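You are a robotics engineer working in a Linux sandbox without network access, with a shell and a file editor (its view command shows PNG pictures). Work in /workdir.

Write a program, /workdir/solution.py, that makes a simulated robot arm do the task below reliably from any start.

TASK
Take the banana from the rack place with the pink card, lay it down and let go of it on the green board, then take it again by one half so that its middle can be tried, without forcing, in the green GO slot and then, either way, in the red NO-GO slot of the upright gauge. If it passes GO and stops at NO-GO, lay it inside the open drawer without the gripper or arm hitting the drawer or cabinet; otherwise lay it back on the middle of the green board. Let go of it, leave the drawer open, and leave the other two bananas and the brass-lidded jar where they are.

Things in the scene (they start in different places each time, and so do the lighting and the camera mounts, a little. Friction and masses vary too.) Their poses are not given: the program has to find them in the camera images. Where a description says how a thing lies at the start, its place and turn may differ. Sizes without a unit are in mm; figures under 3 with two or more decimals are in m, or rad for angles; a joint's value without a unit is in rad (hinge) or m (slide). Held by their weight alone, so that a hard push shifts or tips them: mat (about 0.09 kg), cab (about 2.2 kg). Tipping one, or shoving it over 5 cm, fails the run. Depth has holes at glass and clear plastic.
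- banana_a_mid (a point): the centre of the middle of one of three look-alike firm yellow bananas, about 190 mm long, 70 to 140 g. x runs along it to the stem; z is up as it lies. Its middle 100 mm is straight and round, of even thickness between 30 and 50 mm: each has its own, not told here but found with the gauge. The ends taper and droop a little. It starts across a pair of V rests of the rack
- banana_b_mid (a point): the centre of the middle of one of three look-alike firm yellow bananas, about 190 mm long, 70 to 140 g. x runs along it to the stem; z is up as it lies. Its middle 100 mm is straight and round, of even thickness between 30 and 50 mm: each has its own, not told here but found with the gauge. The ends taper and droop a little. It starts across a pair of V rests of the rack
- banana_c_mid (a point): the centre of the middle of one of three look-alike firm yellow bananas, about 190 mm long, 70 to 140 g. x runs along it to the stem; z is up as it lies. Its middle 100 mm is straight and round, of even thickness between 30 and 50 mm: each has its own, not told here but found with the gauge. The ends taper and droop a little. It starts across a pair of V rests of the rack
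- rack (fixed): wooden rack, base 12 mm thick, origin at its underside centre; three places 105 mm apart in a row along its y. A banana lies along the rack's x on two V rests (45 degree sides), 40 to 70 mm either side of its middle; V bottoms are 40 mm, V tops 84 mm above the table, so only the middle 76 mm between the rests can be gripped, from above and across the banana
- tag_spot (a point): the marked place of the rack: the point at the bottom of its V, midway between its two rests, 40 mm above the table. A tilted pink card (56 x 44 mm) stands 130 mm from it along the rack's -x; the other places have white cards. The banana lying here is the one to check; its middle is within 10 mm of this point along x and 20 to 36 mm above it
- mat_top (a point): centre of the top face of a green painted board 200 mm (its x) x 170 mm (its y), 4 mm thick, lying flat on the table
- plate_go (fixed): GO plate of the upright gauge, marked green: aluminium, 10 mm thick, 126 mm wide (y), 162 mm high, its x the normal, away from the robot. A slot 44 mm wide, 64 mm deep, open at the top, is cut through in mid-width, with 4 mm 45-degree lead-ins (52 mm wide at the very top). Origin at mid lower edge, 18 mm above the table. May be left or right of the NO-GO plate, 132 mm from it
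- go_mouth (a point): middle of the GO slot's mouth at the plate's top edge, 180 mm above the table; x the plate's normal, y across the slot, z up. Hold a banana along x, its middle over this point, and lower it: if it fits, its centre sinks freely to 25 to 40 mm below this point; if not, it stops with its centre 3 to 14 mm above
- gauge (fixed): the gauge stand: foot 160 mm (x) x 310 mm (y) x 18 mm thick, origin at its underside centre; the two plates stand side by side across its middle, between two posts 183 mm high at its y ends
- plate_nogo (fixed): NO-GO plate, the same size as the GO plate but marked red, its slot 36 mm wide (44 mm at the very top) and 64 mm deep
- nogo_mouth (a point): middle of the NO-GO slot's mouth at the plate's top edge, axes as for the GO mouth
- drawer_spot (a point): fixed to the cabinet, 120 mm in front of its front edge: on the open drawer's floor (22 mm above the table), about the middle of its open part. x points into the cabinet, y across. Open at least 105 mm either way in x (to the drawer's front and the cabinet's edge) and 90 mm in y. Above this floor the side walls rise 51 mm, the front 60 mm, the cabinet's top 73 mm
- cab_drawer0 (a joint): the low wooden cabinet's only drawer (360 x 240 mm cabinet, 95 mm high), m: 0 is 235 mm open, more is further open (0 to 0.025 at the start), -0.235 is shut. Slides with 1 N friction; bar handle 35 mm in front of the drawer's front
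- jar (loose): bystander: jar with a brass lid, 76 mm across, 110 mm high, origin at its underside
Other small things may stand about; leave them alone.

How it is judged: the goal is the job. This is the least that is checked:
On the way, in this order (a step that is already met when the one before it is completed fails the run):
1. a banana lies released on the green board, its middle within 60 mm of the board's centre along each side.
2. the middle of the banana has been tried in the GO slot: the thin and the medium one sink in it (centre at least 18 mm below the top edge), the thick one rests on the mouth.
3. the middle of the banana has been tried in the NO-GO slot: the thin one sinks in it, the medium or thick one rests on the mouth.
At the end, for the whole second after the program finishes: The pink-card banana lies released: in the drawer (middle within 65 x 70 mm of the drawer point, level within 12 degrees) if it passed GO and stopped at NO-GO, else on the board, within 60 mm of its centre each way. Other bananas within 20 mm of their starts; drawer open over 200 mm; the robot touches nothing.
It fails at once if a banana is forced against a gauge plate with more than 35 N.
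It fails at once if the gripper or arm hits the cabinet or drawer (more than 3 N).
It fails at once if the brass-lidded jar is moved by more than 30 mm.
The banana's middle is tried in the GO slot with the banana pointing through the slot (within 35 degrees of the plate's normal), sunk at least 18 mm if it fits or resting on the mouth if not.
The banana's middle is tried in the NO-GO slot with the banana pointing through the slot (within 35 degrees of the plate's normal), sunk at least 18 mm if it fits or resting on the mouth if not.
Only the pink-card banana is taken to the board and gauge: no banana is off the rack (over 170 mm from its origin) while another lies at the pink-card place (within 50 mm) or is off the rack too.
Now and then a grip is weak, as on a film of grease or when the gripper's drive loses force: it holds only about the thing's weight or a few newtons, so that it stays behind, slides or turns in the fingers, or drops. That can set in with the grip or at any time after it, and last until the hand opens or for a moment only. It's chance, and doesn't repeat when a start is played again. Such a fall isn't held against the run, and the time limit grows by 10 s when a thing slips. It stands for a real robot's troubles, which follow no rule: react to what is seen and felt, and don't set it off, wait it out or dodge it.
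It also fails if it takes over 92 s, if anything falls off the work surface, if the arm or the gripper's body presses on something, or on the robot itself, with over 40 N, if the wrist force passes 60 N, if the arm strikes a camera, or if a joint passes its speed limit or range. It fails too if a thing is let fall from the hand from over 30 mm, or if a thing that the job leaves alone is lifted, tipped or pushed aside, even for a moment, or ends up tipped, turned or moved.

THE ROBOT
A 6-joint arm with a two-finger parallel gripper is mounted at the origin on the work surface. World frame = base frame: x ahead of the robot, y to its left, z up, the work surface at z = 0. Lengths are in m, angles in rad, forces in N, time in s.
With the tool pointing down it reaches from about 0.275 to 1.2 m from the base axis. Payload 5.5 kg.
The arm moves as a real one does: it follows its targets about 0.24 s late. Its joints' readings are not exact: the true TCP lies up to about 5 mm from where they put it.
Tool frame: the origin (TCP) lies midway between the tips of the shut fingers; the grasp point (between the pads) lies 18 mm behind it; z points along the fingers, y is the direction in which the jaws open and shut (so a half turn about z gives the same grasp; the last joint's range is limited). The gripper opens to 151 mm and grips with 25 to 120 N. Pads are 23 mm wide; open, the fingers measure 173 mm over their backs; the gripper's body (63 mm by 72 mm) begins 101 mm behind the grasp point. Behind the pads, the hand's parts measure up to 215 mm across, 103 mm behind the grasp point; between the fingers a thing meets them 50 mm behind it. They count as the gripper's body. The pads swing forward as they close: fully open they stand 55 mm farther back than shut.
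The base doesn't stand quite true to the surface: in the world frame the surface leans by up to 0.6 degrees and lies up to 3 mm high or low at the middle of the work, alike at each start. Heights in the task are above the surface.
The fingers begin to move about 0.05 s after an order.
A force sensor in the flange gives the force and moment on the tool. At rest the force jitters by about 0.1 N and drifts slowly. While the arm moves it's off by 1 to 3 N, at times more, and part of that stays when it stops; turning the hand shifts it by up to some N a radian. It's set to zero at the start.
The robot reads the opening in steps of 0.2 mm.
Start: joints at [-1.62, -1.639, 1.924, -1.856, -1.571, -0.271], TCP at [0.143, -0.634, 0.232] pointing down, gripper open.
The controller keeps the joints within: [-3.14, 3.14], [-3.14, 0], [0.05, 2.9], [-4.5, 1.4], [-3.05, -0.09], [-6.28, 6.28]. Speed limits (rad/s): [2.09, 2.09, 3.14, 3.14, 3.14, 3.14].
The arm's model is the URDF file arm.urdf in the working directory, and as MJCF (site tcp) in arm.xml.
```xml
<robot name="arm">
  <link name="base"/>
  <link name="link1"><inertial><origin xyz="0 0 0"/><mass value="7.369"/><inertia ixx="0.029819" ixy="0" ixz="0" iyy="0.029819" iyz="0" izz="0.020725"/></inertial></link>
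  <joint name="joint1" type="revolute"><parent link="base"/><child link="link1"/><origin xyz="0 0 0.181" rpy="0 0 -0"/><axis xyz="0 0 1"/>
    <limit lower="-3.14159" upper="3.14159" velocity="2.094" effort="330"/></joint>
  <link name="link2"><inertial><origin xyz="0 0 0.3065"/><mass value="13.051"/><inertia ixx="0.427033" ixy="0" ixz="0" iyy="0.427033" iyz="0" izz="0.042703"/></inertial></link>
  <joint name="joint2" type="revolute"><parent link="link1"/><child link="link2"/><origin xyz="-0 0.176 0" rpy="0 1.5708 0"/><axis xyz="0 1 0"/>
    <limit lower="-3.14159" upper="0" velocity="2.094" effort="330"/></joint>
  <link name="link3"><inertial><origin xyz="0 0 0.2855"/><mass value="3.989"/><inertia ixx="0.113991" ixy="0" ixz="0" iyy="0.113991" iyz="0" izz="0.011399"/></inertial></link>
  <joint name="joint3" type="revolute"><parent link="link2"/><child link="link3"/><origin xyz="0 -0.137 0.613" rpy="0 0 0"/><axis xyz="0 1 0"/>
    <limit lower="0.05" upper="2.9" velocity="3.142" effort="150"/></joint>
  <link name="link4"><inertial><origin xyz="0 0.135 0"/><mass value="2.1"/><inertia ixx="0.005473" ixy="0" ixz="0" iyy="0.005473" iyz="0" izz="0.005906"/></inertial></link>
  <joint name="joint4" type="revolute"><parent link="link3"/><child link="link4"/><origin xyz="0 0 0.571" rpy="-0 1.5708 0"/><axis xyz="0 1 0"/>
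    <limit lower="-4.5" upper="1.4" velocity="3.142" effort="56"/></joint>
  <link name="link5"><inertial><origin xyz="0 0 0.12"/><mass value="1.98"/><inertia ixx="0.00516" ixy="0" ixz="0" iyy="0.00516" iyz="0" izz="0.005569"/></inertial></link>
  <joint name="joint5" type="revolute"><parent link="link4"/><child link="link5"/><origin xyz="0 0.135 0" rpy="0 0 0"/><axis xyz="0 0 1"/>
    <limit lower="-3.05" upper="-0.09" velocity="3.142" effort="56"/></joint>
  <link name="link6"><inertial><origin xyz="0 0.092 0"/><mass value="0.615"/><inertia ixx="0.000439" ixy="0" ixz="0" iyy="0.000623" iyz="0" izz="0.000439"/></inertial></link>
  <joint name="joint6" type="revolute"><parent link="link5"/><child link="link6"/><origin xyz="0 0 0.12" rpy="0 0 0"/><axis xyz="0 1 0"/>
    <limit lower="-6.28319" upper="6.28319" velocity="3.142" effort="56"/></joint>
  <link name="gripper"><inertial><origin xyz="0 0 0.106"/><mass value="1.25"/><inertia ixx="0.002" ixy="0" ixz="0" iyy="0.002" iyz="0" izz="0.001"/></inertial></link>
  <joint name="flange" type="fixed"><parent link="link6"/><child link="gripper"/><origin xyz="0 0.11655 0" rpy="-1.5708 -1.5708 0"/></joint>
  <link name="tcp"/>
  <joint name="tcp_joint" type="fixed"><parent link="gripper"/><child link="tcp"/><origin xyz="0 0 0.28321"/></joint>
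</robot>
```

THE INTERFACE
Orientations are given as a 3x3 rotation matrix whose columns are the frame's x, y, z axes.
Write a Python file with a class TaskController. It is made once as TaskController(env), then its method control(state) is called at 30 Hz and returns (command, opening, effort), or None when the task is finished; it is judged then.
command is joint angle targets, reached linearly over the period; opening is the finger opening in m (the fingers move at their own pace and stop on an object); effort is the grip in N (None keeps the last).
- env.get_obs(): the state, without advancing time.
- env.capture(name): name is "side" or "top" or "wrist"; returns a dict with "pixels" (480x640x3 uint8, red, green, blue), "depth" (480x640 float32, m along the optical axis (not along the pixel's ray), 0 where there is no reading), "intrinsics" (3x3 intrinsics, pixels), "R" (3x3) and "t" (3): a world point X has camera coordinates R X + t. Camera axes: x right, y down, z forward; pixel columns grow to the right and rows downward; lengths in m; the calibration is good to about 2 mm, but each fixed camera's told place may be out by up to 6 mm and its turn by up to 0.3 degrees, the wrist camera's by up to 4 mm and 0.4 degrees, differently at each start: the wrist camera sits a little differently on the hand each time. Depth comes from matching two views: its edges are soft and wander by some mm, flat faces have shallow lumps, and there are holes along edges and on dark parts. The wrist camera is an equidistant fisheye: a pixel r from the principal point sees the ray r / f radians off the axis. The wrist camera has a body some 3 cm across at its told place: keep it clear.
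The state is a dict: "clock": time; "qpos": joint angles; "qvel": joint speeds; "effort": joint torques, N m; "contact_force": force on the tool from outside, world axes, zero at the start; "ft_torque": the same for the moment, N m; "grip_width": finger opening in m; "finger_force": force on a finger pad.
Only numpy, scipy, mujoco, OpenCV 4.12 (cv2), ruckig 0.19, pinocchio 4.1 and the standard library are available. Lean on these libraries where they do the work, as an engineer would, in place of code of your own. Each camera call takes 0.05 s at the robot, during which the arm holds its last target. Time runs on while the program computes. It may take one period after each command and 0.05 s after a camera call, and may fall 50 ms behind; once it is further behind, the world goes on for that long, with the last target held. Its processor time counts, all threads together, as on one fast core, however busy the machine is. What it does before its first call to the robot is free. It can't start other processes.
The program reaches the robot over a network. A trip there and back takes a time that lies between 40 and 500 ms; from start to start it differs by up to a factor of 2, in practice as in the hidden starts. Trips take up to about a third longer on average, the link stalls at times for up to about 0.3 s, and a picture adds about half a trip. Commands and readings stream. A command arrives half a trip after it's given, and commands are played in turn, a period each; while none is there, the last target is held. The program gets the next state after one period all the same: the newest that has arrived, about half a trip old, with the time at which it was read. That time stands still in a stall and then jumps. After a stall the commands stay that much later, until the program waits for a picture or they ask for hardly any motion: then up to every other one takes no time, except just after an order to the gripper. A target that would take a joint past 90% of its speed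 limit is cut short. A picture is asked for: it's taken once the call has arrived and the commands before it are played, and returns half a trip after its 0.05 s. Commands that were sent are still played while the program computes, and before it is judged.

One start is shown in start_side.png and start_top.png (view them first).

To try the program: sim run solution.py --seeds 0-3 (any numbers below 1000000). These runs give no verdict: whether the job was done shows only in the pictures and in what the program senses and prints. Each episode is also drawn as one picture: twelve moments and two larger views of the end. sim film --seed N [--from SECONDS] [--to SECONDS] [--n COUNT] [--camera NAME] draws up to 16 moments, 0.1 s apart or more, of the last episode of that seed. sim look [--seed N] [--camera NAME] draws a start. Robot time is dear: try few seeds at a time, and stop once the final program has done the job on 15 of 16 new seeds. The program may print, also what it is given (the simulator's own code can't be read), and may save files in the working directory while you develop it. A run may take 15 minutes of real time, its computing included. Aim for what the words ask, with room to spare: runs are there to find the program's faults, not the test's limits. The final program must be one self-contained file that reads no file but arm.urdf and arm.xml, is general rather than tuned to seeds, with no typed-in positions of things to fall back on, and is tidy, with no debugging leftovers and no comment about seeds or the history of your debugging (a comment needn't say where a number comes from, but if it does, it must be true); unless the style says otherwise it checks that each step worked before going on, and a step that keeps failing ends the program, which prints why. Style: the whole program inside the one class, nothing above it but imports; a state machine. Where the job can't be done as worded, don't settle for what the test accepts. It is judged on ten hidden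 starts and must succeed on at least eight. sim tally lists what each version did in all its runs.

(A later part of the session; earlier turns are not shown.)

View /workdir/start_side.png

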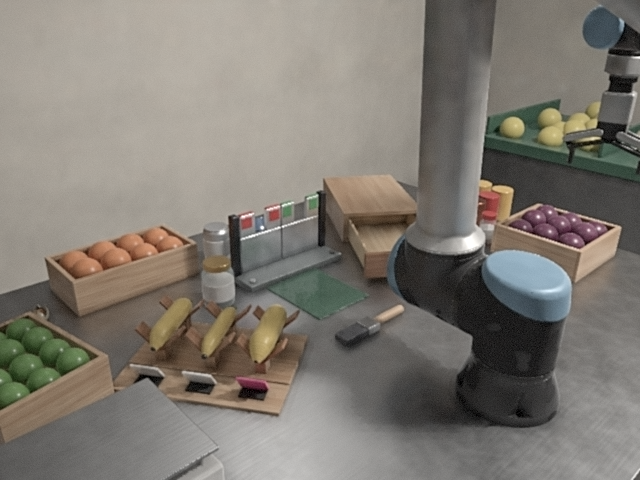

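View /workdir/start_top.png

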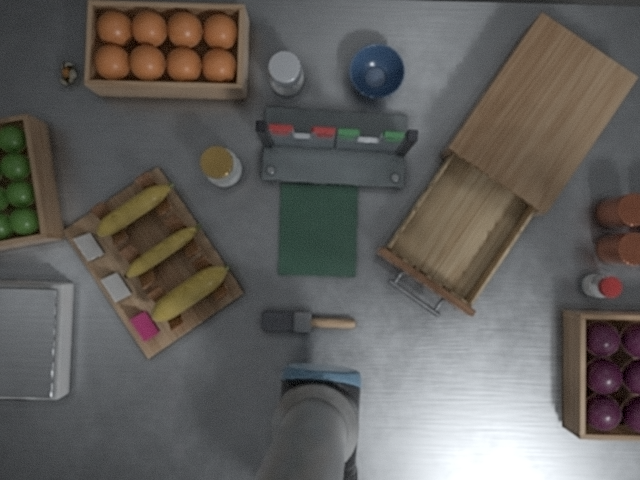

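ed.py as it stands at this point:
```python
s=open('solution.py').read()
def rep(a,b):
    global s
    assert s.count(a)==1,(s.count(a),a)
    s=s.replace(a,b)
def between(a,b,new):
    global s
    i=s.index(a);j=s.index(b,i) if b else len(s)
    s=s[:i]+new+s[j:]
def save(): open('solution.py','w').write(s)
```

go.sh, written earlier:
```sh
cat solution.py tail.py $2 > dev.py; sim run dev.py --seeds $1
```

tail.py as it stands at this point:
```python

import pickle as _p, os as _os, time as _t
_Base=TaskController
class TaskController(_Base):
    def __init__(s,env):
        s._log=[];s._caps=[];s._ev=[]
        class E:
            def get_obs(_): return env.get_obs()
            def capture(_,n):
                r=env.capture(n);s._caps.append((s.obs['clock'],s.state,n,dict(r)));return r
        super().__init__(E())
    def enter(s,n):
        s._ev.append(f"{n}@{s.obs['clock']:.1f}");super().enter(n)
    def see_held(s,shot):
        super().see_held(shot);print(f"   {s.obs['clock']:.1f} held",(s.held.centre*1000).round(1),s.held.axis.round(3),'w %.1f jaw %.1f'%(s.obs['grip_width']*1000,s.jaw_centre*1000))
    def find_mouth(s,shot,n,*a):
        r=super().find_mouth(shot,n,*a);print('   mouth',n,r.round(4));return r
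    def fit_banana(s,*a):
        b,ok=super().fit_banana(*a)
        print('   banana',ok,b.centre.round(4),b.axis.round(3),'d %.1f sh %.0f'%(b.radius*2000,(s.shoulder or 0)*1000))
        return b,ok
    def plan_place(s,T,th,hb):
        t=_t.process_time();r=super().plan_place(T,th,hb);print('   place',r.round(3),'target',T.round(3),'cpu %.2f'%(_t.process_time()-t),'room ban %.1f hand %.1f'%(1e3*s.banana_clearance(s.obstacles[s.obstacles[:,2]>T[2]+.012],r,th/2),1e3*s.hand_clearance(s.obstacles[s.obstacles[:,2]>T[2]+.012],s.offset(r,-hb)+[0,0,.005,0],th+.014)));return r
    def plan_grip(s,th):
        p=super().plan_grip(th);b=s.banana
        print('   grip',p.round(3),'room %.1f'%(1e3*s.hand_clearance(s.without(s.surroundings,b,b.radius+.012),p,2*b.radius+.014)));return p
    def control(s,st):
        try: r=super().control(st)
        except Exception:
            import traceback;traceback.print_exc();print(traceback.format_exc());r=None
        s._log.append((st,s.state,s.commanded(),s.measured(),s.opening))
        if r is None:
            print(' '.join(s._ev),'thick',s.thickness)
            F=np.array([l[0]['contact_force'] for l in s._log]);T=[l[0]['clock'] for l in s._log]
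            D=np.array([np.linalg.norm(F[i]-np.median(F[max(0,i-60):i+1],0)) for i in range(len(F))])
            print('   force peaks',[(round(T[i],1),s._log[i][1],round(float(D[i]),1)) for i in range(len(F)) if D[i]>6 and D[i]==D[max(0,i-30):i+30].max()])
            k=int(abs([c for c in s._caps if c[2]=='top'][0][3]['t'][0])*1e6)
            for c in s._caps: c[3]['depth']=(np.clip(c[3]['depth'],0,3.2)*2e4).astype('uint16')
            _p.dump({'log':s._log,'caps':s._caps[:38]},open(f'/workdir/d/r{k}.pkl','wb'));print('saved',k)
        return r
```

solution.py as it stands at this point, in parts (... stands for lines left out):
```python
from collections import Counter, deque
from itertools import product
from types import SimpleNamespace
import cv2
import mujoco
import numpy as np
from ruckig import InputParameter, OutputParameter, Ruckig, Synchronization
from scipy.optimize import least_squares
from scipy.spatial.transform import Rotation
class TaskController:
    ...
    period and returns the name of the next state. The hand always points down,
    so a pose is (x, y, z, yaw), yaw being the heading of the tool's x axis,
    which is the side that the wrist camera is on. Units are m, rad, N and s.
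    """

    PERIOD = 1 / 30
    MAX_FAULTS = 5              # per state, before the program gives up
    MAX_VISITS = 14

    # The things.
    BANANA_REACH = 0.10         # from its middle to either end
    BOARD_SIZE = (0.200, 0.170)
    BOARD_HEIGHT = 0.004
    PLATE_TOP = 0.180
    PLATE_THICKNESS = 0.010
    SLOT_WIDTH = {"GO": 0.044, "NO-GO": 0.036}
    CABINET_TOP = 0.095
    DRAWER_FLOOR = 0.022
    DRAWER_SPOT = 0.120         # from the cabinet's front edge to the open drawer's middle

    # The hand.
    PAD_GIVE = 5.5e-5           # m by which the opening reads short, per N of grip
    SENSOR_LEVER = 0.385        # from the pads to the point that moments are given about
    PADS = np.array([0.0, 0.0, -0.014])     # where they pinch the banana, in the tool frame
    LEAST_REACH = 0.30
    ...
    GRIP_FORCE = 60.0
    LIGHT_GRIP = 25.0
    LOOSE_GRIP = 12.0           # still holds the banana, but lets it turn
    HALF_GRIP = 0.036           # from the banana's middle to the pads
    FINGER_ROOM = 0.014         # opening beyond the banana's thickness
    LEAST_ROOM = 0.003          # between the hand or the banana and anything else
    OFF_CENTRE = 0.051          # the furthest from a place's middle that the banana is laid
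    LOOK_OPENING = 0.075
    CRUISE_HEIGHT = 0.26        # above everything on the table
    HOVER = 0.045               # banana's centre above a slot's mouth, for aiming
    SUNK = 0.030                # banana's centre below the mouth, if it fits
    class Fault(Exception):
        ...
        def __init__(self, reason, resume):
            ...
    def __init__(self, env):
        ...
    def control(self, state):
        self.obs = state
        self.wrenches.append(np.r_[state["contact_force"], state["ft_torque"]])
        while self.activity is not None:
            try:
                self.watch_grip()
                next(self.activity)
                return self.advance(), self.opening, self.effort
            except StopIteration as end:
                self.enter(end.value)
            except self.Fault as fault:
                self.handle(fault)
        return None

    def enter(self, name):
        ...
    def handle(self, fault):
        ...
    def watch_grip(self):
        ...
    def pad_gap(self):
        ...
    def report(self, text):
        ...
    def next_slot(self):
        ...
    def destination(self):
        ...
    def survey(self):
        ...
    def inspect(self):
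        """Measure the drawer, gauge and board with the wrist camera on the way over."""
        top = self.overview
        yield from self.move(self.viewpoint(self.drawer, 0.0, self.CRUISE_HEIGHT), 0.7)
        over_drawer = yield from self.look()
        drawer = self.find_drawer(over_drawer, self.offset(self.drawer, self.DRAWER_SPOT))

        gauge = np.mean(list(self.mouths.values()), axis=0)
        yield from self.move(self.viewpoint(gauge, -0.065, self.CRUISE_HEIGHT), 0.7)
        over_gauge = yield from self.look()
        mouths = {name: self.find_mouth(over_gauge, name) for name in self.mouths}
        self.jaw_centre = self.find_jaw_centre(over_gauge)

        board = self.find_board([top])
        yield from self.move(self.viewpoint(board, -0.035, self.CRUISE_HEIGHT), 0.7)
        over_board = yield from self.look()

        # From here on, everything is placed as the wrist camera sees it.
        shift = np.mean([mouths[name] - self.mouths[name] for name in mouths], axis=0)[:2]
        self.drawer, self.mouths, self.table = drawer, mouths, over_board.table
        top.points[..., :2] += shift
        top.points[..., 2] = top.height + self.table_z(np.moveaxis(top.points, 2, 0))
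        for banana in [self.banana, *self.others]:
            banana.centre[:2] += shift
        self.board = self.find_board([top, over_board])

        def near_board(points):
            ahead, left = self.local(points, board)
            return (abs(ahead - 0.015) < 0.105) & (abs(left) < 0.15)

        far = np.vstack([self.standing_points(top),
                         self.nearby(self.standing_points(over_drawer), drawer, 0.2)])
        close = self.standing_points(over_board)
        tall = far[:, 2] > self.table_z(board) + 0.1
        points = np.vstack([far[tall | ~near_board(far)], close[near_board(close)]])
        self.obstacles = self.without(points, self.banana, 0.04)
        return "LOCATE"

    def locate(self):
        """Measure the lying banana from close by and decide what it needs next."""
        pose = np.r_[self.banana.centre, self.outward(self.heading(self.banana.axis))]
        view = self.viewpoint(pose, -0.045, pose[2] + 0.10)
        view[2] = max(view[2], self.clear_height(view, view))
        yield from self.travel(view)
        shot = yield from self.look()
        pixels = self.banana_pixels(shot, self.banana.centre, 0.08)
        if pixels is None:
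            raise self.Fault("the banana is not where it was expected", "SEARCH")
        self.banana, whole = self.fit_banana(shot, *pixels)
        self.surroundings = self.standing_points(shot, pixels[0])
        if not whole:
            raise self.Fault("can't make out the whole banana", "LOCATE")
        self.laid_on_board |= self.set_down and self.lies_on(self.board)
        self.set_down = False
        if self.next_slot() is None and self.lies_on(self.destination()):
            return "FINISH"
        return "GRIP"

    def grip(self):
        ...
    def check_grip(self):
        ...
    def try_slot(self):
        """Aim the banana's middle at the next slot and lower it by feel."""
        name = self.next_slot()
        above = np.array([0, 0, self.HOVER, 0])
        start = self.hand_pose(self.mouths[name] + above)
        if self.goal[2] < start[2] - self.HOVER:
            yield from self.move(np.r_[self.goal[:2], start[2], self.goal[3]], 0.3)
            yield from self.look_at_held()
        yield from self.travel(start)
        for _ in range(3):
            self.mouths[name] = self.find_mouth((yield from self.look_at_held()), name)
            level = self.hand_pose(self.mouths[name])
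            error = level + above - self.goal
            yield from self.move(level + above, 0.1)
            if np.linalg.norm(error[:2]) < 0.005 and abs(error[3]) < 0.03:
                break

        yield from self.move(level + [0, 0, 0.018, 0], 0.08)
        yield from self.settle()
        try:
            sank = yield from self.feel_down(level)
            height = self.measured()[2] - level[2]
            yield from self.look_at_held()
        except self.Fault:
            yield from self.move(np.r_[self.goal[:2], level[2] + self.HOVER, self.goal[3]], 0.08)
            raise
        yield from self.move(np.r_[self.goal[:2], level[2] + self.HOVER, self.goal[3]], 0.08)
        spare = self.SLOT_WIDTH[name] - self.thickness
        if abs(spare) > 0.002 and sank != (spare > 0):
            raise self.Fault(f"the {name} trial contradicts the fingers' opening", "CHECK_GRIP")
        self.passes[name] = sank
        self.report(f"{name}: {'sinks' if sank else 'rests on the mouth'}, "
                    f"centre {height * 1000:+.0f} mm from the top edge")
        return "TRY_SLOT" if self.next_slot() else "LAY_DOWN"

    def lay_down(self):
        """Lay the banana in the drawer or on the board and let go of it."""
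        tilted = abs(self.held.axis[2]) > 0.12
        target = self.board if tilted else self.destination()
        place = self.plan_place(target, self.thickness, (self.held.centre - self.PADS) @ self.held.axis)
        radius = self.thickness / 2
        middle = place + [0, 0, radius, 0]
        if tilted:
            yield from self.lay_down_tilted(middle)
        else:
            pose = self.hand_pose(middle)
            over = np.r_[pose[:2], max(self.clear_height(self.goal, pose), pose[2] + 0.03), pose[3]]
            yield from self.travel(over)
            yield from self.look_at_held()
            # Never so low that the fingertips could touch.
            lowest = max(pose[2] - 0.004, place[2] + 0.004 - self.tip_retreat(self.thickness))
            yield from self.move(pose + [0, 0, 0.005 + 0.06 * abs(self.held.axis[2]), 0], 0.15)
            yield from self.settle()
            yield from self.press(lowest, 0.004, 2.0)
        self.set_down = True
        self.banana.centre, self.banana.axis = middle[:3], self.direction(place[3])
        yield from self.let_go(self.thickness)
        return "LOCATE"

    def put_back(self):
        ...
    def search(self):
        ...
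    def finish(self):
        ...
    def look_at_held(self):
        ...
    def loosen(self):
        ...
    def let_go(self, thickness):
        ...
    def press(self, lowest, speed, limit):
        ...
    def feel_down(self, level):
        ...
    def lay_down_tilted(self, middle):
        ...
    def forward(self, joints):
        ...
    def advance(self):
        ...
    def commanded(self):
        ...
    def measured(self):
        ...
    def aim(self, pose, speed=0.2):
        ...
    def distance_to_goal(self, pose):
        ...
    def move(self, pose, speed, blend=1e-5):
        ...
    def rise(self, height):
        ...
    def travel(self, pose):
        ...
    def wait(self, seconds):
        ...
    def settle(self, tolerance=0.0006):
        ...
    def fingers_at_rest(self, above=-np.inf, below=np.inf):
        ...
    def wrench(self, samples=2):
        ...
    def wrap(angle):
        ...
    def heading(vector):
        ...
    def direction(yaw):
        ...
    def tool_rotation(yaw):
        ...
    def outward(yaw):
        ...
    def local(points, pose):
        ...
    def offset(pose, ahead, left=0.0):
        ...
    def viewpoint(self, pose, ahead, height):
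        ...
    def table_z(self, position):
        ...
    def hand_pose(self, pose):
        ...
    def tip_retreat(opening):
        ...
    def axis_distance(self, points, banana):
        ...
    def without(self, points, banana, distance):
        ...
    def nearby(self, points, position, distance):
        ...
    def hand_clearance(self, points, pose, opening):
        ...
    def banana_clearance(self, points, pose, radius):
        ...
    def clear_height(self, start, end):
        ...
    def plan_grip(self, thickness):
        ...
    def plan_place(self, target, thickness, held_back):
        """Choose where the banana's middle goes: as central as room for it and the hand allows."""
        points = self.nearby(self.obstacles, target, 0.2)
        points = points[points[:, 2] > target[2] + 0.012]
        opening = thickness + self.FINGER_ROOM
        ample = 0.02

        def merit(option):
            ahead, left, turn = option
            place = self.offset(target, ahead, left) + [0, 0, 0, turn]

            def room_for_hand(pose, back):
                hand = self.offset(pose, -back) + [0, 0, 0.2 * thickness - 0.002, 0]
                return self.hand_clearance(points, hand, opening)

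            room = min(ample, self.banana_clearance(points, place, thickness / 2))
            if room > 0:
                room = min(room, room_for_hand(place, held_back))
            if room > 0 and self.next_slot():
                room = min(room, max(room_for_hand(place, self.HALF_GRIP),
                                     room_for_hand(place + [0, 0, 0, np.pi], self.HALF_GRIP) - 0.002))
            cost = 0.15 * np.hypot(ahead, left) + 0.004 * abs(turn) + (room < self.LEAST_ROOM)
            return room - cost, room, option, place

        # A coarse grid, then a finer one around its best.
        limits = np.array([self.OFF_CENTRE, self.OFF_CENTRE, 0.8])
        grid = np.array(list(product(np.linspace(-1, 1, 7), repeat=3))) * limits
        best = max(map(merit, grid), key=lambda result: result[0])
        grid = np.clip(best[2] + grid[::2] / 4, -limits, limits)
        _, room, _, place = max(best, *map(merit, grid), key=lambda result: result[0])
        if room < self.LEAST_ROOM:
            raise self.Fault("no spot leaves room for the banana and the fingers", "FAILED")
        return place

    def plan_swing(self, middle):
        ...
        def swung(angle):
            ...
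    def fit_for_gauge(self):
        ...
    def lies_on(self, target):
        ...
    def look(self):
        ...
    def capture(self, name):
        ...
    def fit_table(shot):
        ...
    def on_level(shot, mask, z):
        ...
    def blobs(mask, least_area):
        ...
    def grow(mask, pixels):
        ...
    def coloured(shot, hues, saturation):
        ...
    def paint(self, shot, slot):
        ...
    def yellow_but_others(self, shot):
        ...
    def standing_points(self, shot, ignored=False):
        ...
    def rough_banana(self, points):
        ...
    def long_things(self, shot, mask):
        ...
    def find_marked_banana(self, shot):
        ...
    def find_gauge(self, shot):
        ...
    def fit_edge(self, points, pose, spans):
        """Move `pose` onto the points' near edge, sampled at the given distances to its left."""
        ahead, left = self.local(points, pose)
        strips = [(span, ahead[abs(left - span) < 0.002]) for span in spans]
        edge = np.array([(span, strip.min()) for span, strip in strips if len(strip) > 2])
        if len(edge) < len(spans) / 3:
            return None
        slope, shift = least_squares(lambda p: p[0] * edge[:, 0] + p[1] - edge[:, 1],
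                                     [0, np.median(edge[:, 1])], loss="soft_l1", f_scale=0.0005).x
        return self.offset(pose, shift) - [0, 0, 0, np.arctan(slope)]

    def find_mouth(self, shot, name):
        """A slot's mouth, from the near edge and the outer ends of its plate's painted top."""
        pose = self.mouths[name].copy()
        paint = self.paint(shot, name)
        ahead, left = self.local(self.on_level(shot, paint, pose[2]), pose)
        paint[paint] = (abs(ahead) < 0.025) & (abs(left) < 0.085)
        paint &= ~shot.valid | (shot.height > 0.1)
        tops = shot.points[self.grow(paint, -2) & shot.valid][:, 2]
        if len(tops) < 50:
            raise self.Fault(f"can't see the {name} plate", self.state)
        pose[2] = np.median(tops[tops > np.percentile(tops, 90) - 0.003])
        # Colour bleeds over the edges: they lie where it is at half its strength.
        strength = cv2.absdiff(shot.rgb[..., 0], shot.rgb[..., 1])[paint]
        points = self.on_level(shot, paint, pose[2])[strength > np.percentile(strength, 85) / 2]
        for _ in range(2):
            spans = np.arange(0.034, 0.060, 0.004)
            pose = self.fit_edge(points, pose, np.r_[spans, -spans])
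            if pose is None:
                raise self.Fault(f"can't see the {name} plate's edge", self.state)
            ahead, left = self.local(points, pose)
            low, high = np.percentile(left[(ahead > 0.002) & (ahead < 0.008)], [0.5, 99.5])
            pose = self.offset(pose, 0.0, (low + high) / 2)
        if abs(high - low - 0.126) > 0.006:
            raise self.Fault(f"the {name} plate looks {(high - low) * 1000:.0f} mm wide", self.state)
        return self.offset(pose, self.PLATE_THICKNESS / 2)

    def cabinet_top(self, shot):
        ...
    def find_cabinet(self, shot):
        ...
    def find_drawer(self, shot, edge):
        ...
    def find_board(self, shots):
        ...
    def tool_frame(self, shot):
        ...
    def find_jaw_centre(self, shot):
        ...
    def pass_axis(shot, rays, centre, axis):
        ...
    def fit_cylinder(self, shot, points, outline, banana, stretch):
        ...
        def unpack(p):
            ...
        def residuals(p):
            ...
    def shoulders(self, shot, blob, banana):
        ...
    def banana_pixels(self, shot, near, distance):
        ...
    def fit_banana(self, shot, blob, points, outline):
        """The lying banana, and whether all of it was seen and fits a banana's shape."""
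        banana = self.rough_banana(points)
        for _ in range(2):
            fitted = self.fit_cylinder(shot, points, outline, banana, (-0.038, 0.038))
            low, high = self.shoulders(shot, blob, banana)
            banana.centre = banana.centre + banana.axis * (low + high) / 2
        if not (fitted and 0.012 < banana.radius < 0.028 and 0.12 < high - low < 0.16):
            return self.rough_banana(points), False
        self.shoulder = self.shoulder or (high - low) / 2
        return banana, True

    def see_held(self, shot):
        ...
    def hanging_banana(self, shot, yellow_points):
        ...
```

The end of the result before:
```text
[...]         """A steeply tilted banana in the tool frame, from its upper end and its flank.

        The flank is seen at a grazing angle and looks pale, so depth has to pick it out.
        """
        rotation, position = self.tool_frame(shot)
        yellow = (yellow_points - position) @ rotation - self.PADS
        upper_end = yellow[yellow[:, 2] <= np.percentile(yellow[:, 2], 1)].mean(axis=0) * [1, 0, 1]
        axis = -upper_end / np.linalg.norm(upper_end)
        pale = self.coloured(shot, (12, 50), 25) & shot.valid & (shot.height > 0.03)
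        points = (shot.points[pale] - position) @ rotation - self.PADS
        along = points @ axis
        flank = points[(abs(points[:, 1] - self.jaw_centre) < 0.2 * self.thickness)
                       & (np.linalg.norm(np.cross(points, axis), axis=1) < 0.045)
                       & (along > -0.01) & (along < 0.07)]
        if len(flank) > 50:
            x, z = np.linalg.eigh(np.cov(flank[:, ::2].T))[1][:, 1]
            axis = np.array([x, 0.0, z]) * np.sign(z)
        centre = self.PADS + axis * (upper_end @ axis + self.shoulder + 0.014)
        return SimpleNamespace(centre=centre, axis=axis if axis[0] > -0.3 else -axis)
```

```bash
cd /workdir; python - <<'E'
from ed import *
between("        try:\n            sank","        yield from self.move(np.r_[self.goal[:2], level[2] + self.HOVER, self.goal[3]], 0.08)\n        spare",'''        sank = yield from self.feel_down(level)
        height = self.measured()[2] - level[2]
        yield from self.look_at_held()
''')
rep('''            self.mouths[name] = self.find_mouth((yield from self.look_at_held()), name)
''','''            mouth = self.find_mouth((yield from self.look_at_held()), name)
            if mouth is not None:       # else the look during INSPECT has to do
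                self.mouths[name] = mouth
''')
rep('''        yield from self.move(self.viewpoint(gauge, -0.065, self.CRUISE_HEIGHT), 0.7)
''','''        retry_step = 0.015 * self.faults["INSPECT"]     # another angle gives other reflections
        yield from self.move(self.viewpoint(gauge, -0.065 + retry_step, self.CRUISE_HEIGHT), 0.7)
''')
rep('''        self.jaw_centre = self.find_jaw_centre(over_gauge)
''','''        if any(mouth is None for mouth in mouths.values()):
            raise self.Fault("can't make out the gauge's plates", "INSPECT")
        self.jaw_centre = self.find_jaw_centre(over_gauge)
''')
rep('''raise self.Fault(f"can't see the {name} plate", self.state)''',"return None")
rep('''raise self.Fault(f"can't see the {name} plate's edge", self.state)''',"return None")
rep('''        if abs(high - low - 0.126) > 0.006:
            raise self.Fault(f"the {name} plate looks {(high - low) * 1000:.0f} mm wide", self.state)
''','''        if abs(high - low - self.PLATE_WIDTH) > 0.004:
            return None
''')
rep("    PLATE_THICKNESS","    PLATE_WIDTH = 0.126\n    PLATE_THICKNESS")
rep('''"""A slot's mouth, from the near edge and the outer ends of its plate's painted top."""''','''"""A slot's mouth, from the near edge and outer ends of its plate's painted top, or None."""''')
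rep('''        self.banana, whole = self.fit_banana(shot, *pixels)
        self.surroundings = self.standing_points(shot, pixels[0])
        if not whole:
            raise self.Fault("can't make out the whole banana", "LOCATE")
''','''        self.banana, span = self.fit_banana(shot, *pixels)
        self.surroundings = self.standing_points(shot, pixels[0])
        # A fallen banana may stay partly hidden; its middle is then found once it is in the hand.
        enough = 0.06 if self.shoulder and self.faults["LOCATE"] else 0.12
        if not enough < span < 0.16:
            raise self.Fault("can't make out the whole banana", "LOCATE")
        self.shoulder = self.shoulder or span / 2
''')
rep('''"""The lying banana, and whether all of it was seen and fits a banana's shape."""''','''"""The lying banana and the span between its shoulders, which is 0 if the fit is poor."""''')
rep('''        if not (fitted and 0.012 < banana.radius < 0.028 and 0.12 < high - low < 0.16):
            return self.rough_banana(points), False
        self.shoulder = self.shoulder or (high - low) / 2
        return banana, True
''','''        if not (fitted and 0.012 < banana.radius < 0.028):
            return self.rough_banana(points), 0.0
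        return banana, high - low
''')
rep('''            over = np.r_[pose[:2], max(self.clear_height(self.goal, pose), pose[2] + 0.03), pose[3]]
            yield from self.travel(over)
            yield from self.look_at_held()
            # Never so low that the fingertips could touch.
            lowest = max(pose[2] - 0.004, place[2] + 0.004 - self.tip_retreat(self.thickness))
            yield from self.move(pose + [0, 0, 0.005 + 0.06 * abs(self.held.axis[2]), 0], 0.15)
            yield from self.settle()
            yield from self.press(lowest, 0.004, 2.0)
''','''            if self.distance_to_goal(np.r_[pose[:2], self.goal[2], pose[3]]) > 0.008:
                height = max(self.clear_height(self.goal, pose), pose[2] + 0.03)
                yield from self.travel(np.r_[pose[:2], height, pose[3]])
                yield from self.look_at_held()
            yield from self.move(pose + [0, 0, 0.005 + 0.06 * abs(self.held.axis[2]), 0], 0.15)
            self.carried_gap = None     # from this height a slip does no harm
            yield from self.settle()
            # Down to a touch, but never so low that it could be the fingertips'.
            lowest = max(pose[2] - 0.004, place[2] + 0.004 - self.tip_retreat(self.thickness))
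            yield from self.press(lowest, 0.004, 2.0)
''')
rep("    MAX_VISITS = 14\n","    MAX_VISITS = 14             # likewise, for going round in circles\n")
rep('''        _, room, _, place = max(best''','''        _, room, _, place = max(best''')
save()
t=open('tail.py').read().replace("n,r.round(4))","n,r if r is None else r.round(4))").replace("print('   banana',ok,","print('   banana %.3f'%ok,");open('tail.py','w').write(t)
E
rm -f d/r*.pkl; sh go.sh 100-107 > o1.txt; grep -E "^seed|peaks|^    \[|None|Trace|Error|saved|place" o1.txt | cut -c1-330
```

```text
seed 100: ran (57.01 s, 0.27 s of it while the program computed)
  peaks (forces smoothed over 0.04 s; joint_speed as a share of its limit): {'wrist_N': 17.34, 'joint_speed': 0.52}
       place [0.415 0.041 0.008 0.053] target [0.415 0.041 0.008 0.053] cpu 0.10 room ban 58.8 hand 129.6
       place [0.415 0.041 0.008 0.053] target [0.415 0.041 0.008 0.053] cpu 0.11 room ban 58.8 hand 129.6
    [ 37.1 s] GO: sinks, centre -29 mm from the top edge
    [ 47.9 s] NO-GO: sinks, centre -29 mm from the top edge
       place [0.415 0.041 0.008 0.053] target [0.415 0.041 0.008 0.053] cpu 0.04 room ban 58.8 hand 98.6
    [ 55.6 s] done: the banana lies on the board
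       force peaks [(11.2, 'GRIP', 11.4), (18.5, 'LAY_DOWN', 18.8), (23.2, 'GRIP', 17.7), (53.6, 'LAY_DOWN', 11.1)]
    saved 3741
seed 101: ran (53.4 s, 0.37 s of it while the program computed)
  peaks (forces smoothed over 0.04 s; joint_speed as a share of its limit): {'wrist_N': 7.99, 'joint_speed': 0.54}
       place [0.423 0.049 0.01  0.087] target [0.423 0.049 0.01  0.087] cpu 0.15 room ban 22.0 hand 51.5
       place [0.423 0.049 0.01  0.087] target [0.423 0.049 0.01  0.087] cpu 0.14 room ban 22.1 hand 52.0
    [ 37.2 s] GO: sinks, centre -29 mm from the top edge
    [ 44.3 s] NO-GO: rests on the mouth, centre +5 mm from the top edge
       place [ 0.414 -0.208  0.027 -1.014] target [ 0.414 -0.208  0.027 -0.548] cpu 0.06 room ban 21.1 hand 24.8
    [ 52.0 s] done: the banana lies in the drawer
       force peaks [(18.9, 'LAY_DOWN', 10.8), (43.7, 'TRY_SLOT', 6.6), (50.3, 'LAY_DOWN', 9.8)]
    saved 19267
seed 102: ran (52.64 s, 0.28 s of it while the program computed)
  peaks (forces smoothed over 0.04 s; joint_speed as a share of its limit): {'wrist_N': 14.58, 'joint_speed': 0.57}
       place [ 0.433 -0.062  0.001 -0.147] target [ 0.433 -0.062  0.001 -0.147] cpu 0.14 room ban 35.9 hand 53.2
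       place [ 0.433 -0.062  0.001 -0.147] target [ 0.433 -0.062  0.001 -0.147] cpu 0.15 room ban 35.9 hand 54.0
    [ 36.3 s] GO: sinks, centre -29 mm from the top edge
    [ 43.6 s] NO-GO: rests on the mouth, centre +5 mm from the top edge
       place [ 0.511 -0.35   0.017 -1.066] target [ 0.511 -0.35   0.017 -0.599] cpu 0.06 room ban 19.8 hand 26.0
    [ 51.2 s] done: the banana lies in the drawer
       force peaks [(17.7, 'LAY_DOWN', 15.2), (42.2, 'TRY_SLOT', 8.7), (49.3, 'LAY_DOWN', 13.2)]
    saved 8606
seed 103: ran (48.9 s, 0.27 s of it while the program computed)
  peaks (forces smoothed over 0.04 s; joint_speed as a share of its limit): {'wrist_N': 19.45, 'joint_speed': 0.61}
       place [ 0.447 -0.023  0.005 -0.129] target [ 0.447 -0.023  0.005 -0.129] cpu 0.14 room ban 47.3 hand 72.2
       place [ 0.447 -0.023  0.005 -0.129] target [ 0.447 -0.023  0.005 -0.129] cpu 0.14 room ban 47.3 hand 72.4
    [ 33.6 s] GO: rests on the mouth, centre +6 mm from the top edge
    [ 39.7 s] NO-GO: rests on the mouth, centre +13 mm from the top edge
       place [ 0.447 -0.023  0.005 -0.129] target [ 0.447 -0.023  0.005 -0.129] cpu 0.05 room ban 47.3 hand 54.8
    [ 47.5 s] done: the banana lies on the board
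       force peaks [(17.9, 'LAY_DOWN', 13.7), (23.0, 'GRIP', 19.7), (37.8, 'TRY_SLOT', 7.5), (40.3, 'LAY_DOWN', 8.4), (45.4, 'LAY_DOWN', 21.5)]
    saved 16217
seed 104: ran (62.9 s, 0.58 s of it while the program computed)
  peaks (forces smoothed over 0.04 s; joint_speed as a share of its limit): {'wrist_N': 22.07, 'joint_speed': 0.53}
       place [ 0.452  0.001  0.007 -0.056] target [ 0.452  0.001  0.007 -0.056] cpu 0.15 room ban 30.2 hand 48.1
    [ 11.9 s] CHECK_GRIP: no banana to be seen in the hand
       place [ 0.452  0.001  0.007 -0.056] target [ 0.452  0.001  0.007 -0.056] cpu 0.15 room ban 30.2 hand 49.2
       place [ 0.452  0.001  0.007 -0.056] target [ 0.452  0.001  0.007 -0.056] cpu 0.15 room ban 30.2 hand 49.2
    [ 42.9 s] GO: sinks, centre -29 mm from the top edge
    [ 53.4 s] NO-GO: sinks, centre -29 mm from the top edge
       place [ 0.452  0.001  0.007 -0.056] target [ 0.452  0.001  0.007 -0.056] cpu 0.05 room ban 30.2 hand 53.6
    [ 61.5 s] done: the banana lies on the board
       force peaks [(11.7, 'CHECK_GRIP', 18.8), (24.6, 'LAY_DOWN', 62.6), (59.5, 'LAY_DOWN', 22.2)]
    saved 4595
seed 105: ran (53.41 s, 0.23 s of it while the program computed)
  peaks (forces smoothed over 0.04 s; joint_speed as a share of its limit): {'wrist_N': 13.68, 'joint_speed': 0.53}
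       place [0.416 0.048 0.007 0.24 ] target [0.416 0.048 0.007 0.24 ] cpu 0.12 room ban 41.7 hand 93.9
       place [0.416 0.048 0.007 0.24 ] target [0.416 0.048 0.007 0.24 ] cpu 0.11 room ban 41.7 hand 94.1
    [ 37.0 s] GO: sinks, centre -29 mm from the top edge
    [ 44.6 s] NO-GO: rests on the mouth, centre +5 mm from the top edge
       place [ 0.428 -0.322  0.024 -0.284] target [ 0.428 -0.322  0.024 -0.551] cpu 0.06 room ban 20.6 hand 30.7
    [ 52.0 s] done: the banana lies in the drawer
       force peaks [(7.0, 'LOCATE', 6.7), (10.6, 'GRIP', 17.6), (18.3, 'LAY_DOWN', 16.0), (42.8, 'TRY_SLOT', 6.2), (45.0, 'LAY_DOWN', 6.8)]
    saved 24500
seed 106: ran (20.68 s)
  peaks (forces smoothed over 0.04 s; joint_speed as a share of its limit): {'wrist_N': 2.78, 'joint_speed': 0.43}
       mouth NO-GO None
    [  4.1 s] INSPECT: can't make out the gauge's plates
       mouth NO-GO None
    [  7.8 s] INSPECT: can't make out the gauge's plates
       mouth NO-GO None
    [ 11.6 s] INSPECT: can't make out the gauge's plates
       mouth NO-GO None
    [ 15.3 s] INSPECT: can't make out the gauge's plates
       mouth NO-GO None
    [ 19.0 s] giving up in INSPECT: can't make out the gauge's plates
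    SURVEY@0.0 INSPECT@0.0 INSPECT@4.1 INSPECT@7.8 INSPECT@11.6 INSPECT@15.3 FAILED@19.0 thick None
       force peaks []
    saved 28725
seed 107: ran (49.45 s, 0.29 s of it while the program computed)
  peaks (forces smoothed over 0.04 s; joint_speed as a share of its limit): {'wrist_N': 18.61, 'joint_speed': 0.51}
       place [ 0.483 -0.064  0.001 -0.128] target [ 0.496 -0.065  0.001 -0.128] cpu 0.12 room ban 19.7 hand 74.6
       place [ 0.483 -0.064  0.001 -0.128] target [ 0.496 -0.065  0.001 -0.128] cpu 0.12 room ban 19.7 hand 74.7
    [ 34.8 s] GO: rests on the mouth, centre +7 mm from the top edge
    [ 41.0 s] NO-GO: rests on the mouth, centre +14 mm from the top edge
       place [ 0.483 -0.064  0.001 -0.128] target [ 0.496 -0.065  0.001 -0.128] cpu 0.05 room ban 19.7 hand 87.4
    [ 48.0 s] done: the banana lies on the board
       force peaks [(1.6, 'INSPECT', 6.0), (11.5, 'GRIP', 8.6), (18.2, 'LAY_DOWN', 15.7), (23.3, 'GRIP', 18.2), (39.3, 'TRY_SLOT', 10.2), (40.9, 'TRY_SLOT', 8.9), (46.1, 'LAY_DOWN', 22.1)]
    saved 10297
seed 100 drawn, picture: /workdir/pics/film_34_100.png
seed 101 drawn, picture: /workdir/pics/film_34_101.png
seed 102 drawn, picture: /workdir/pics/film_34_102.png
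seed 103 drawn, picture: /workdir/pics/film_34_103.png
seed 104 drawn, picture: /workdir/pics/film_34_104.png
seed 105 drawn, picture: /workdir/pics/film_34_105.png
seed 106 drawn, picture: /workdir/pics/film_34_106.png
seed 107 drawn, picture: /workdir/pics/film_34_107.png
```

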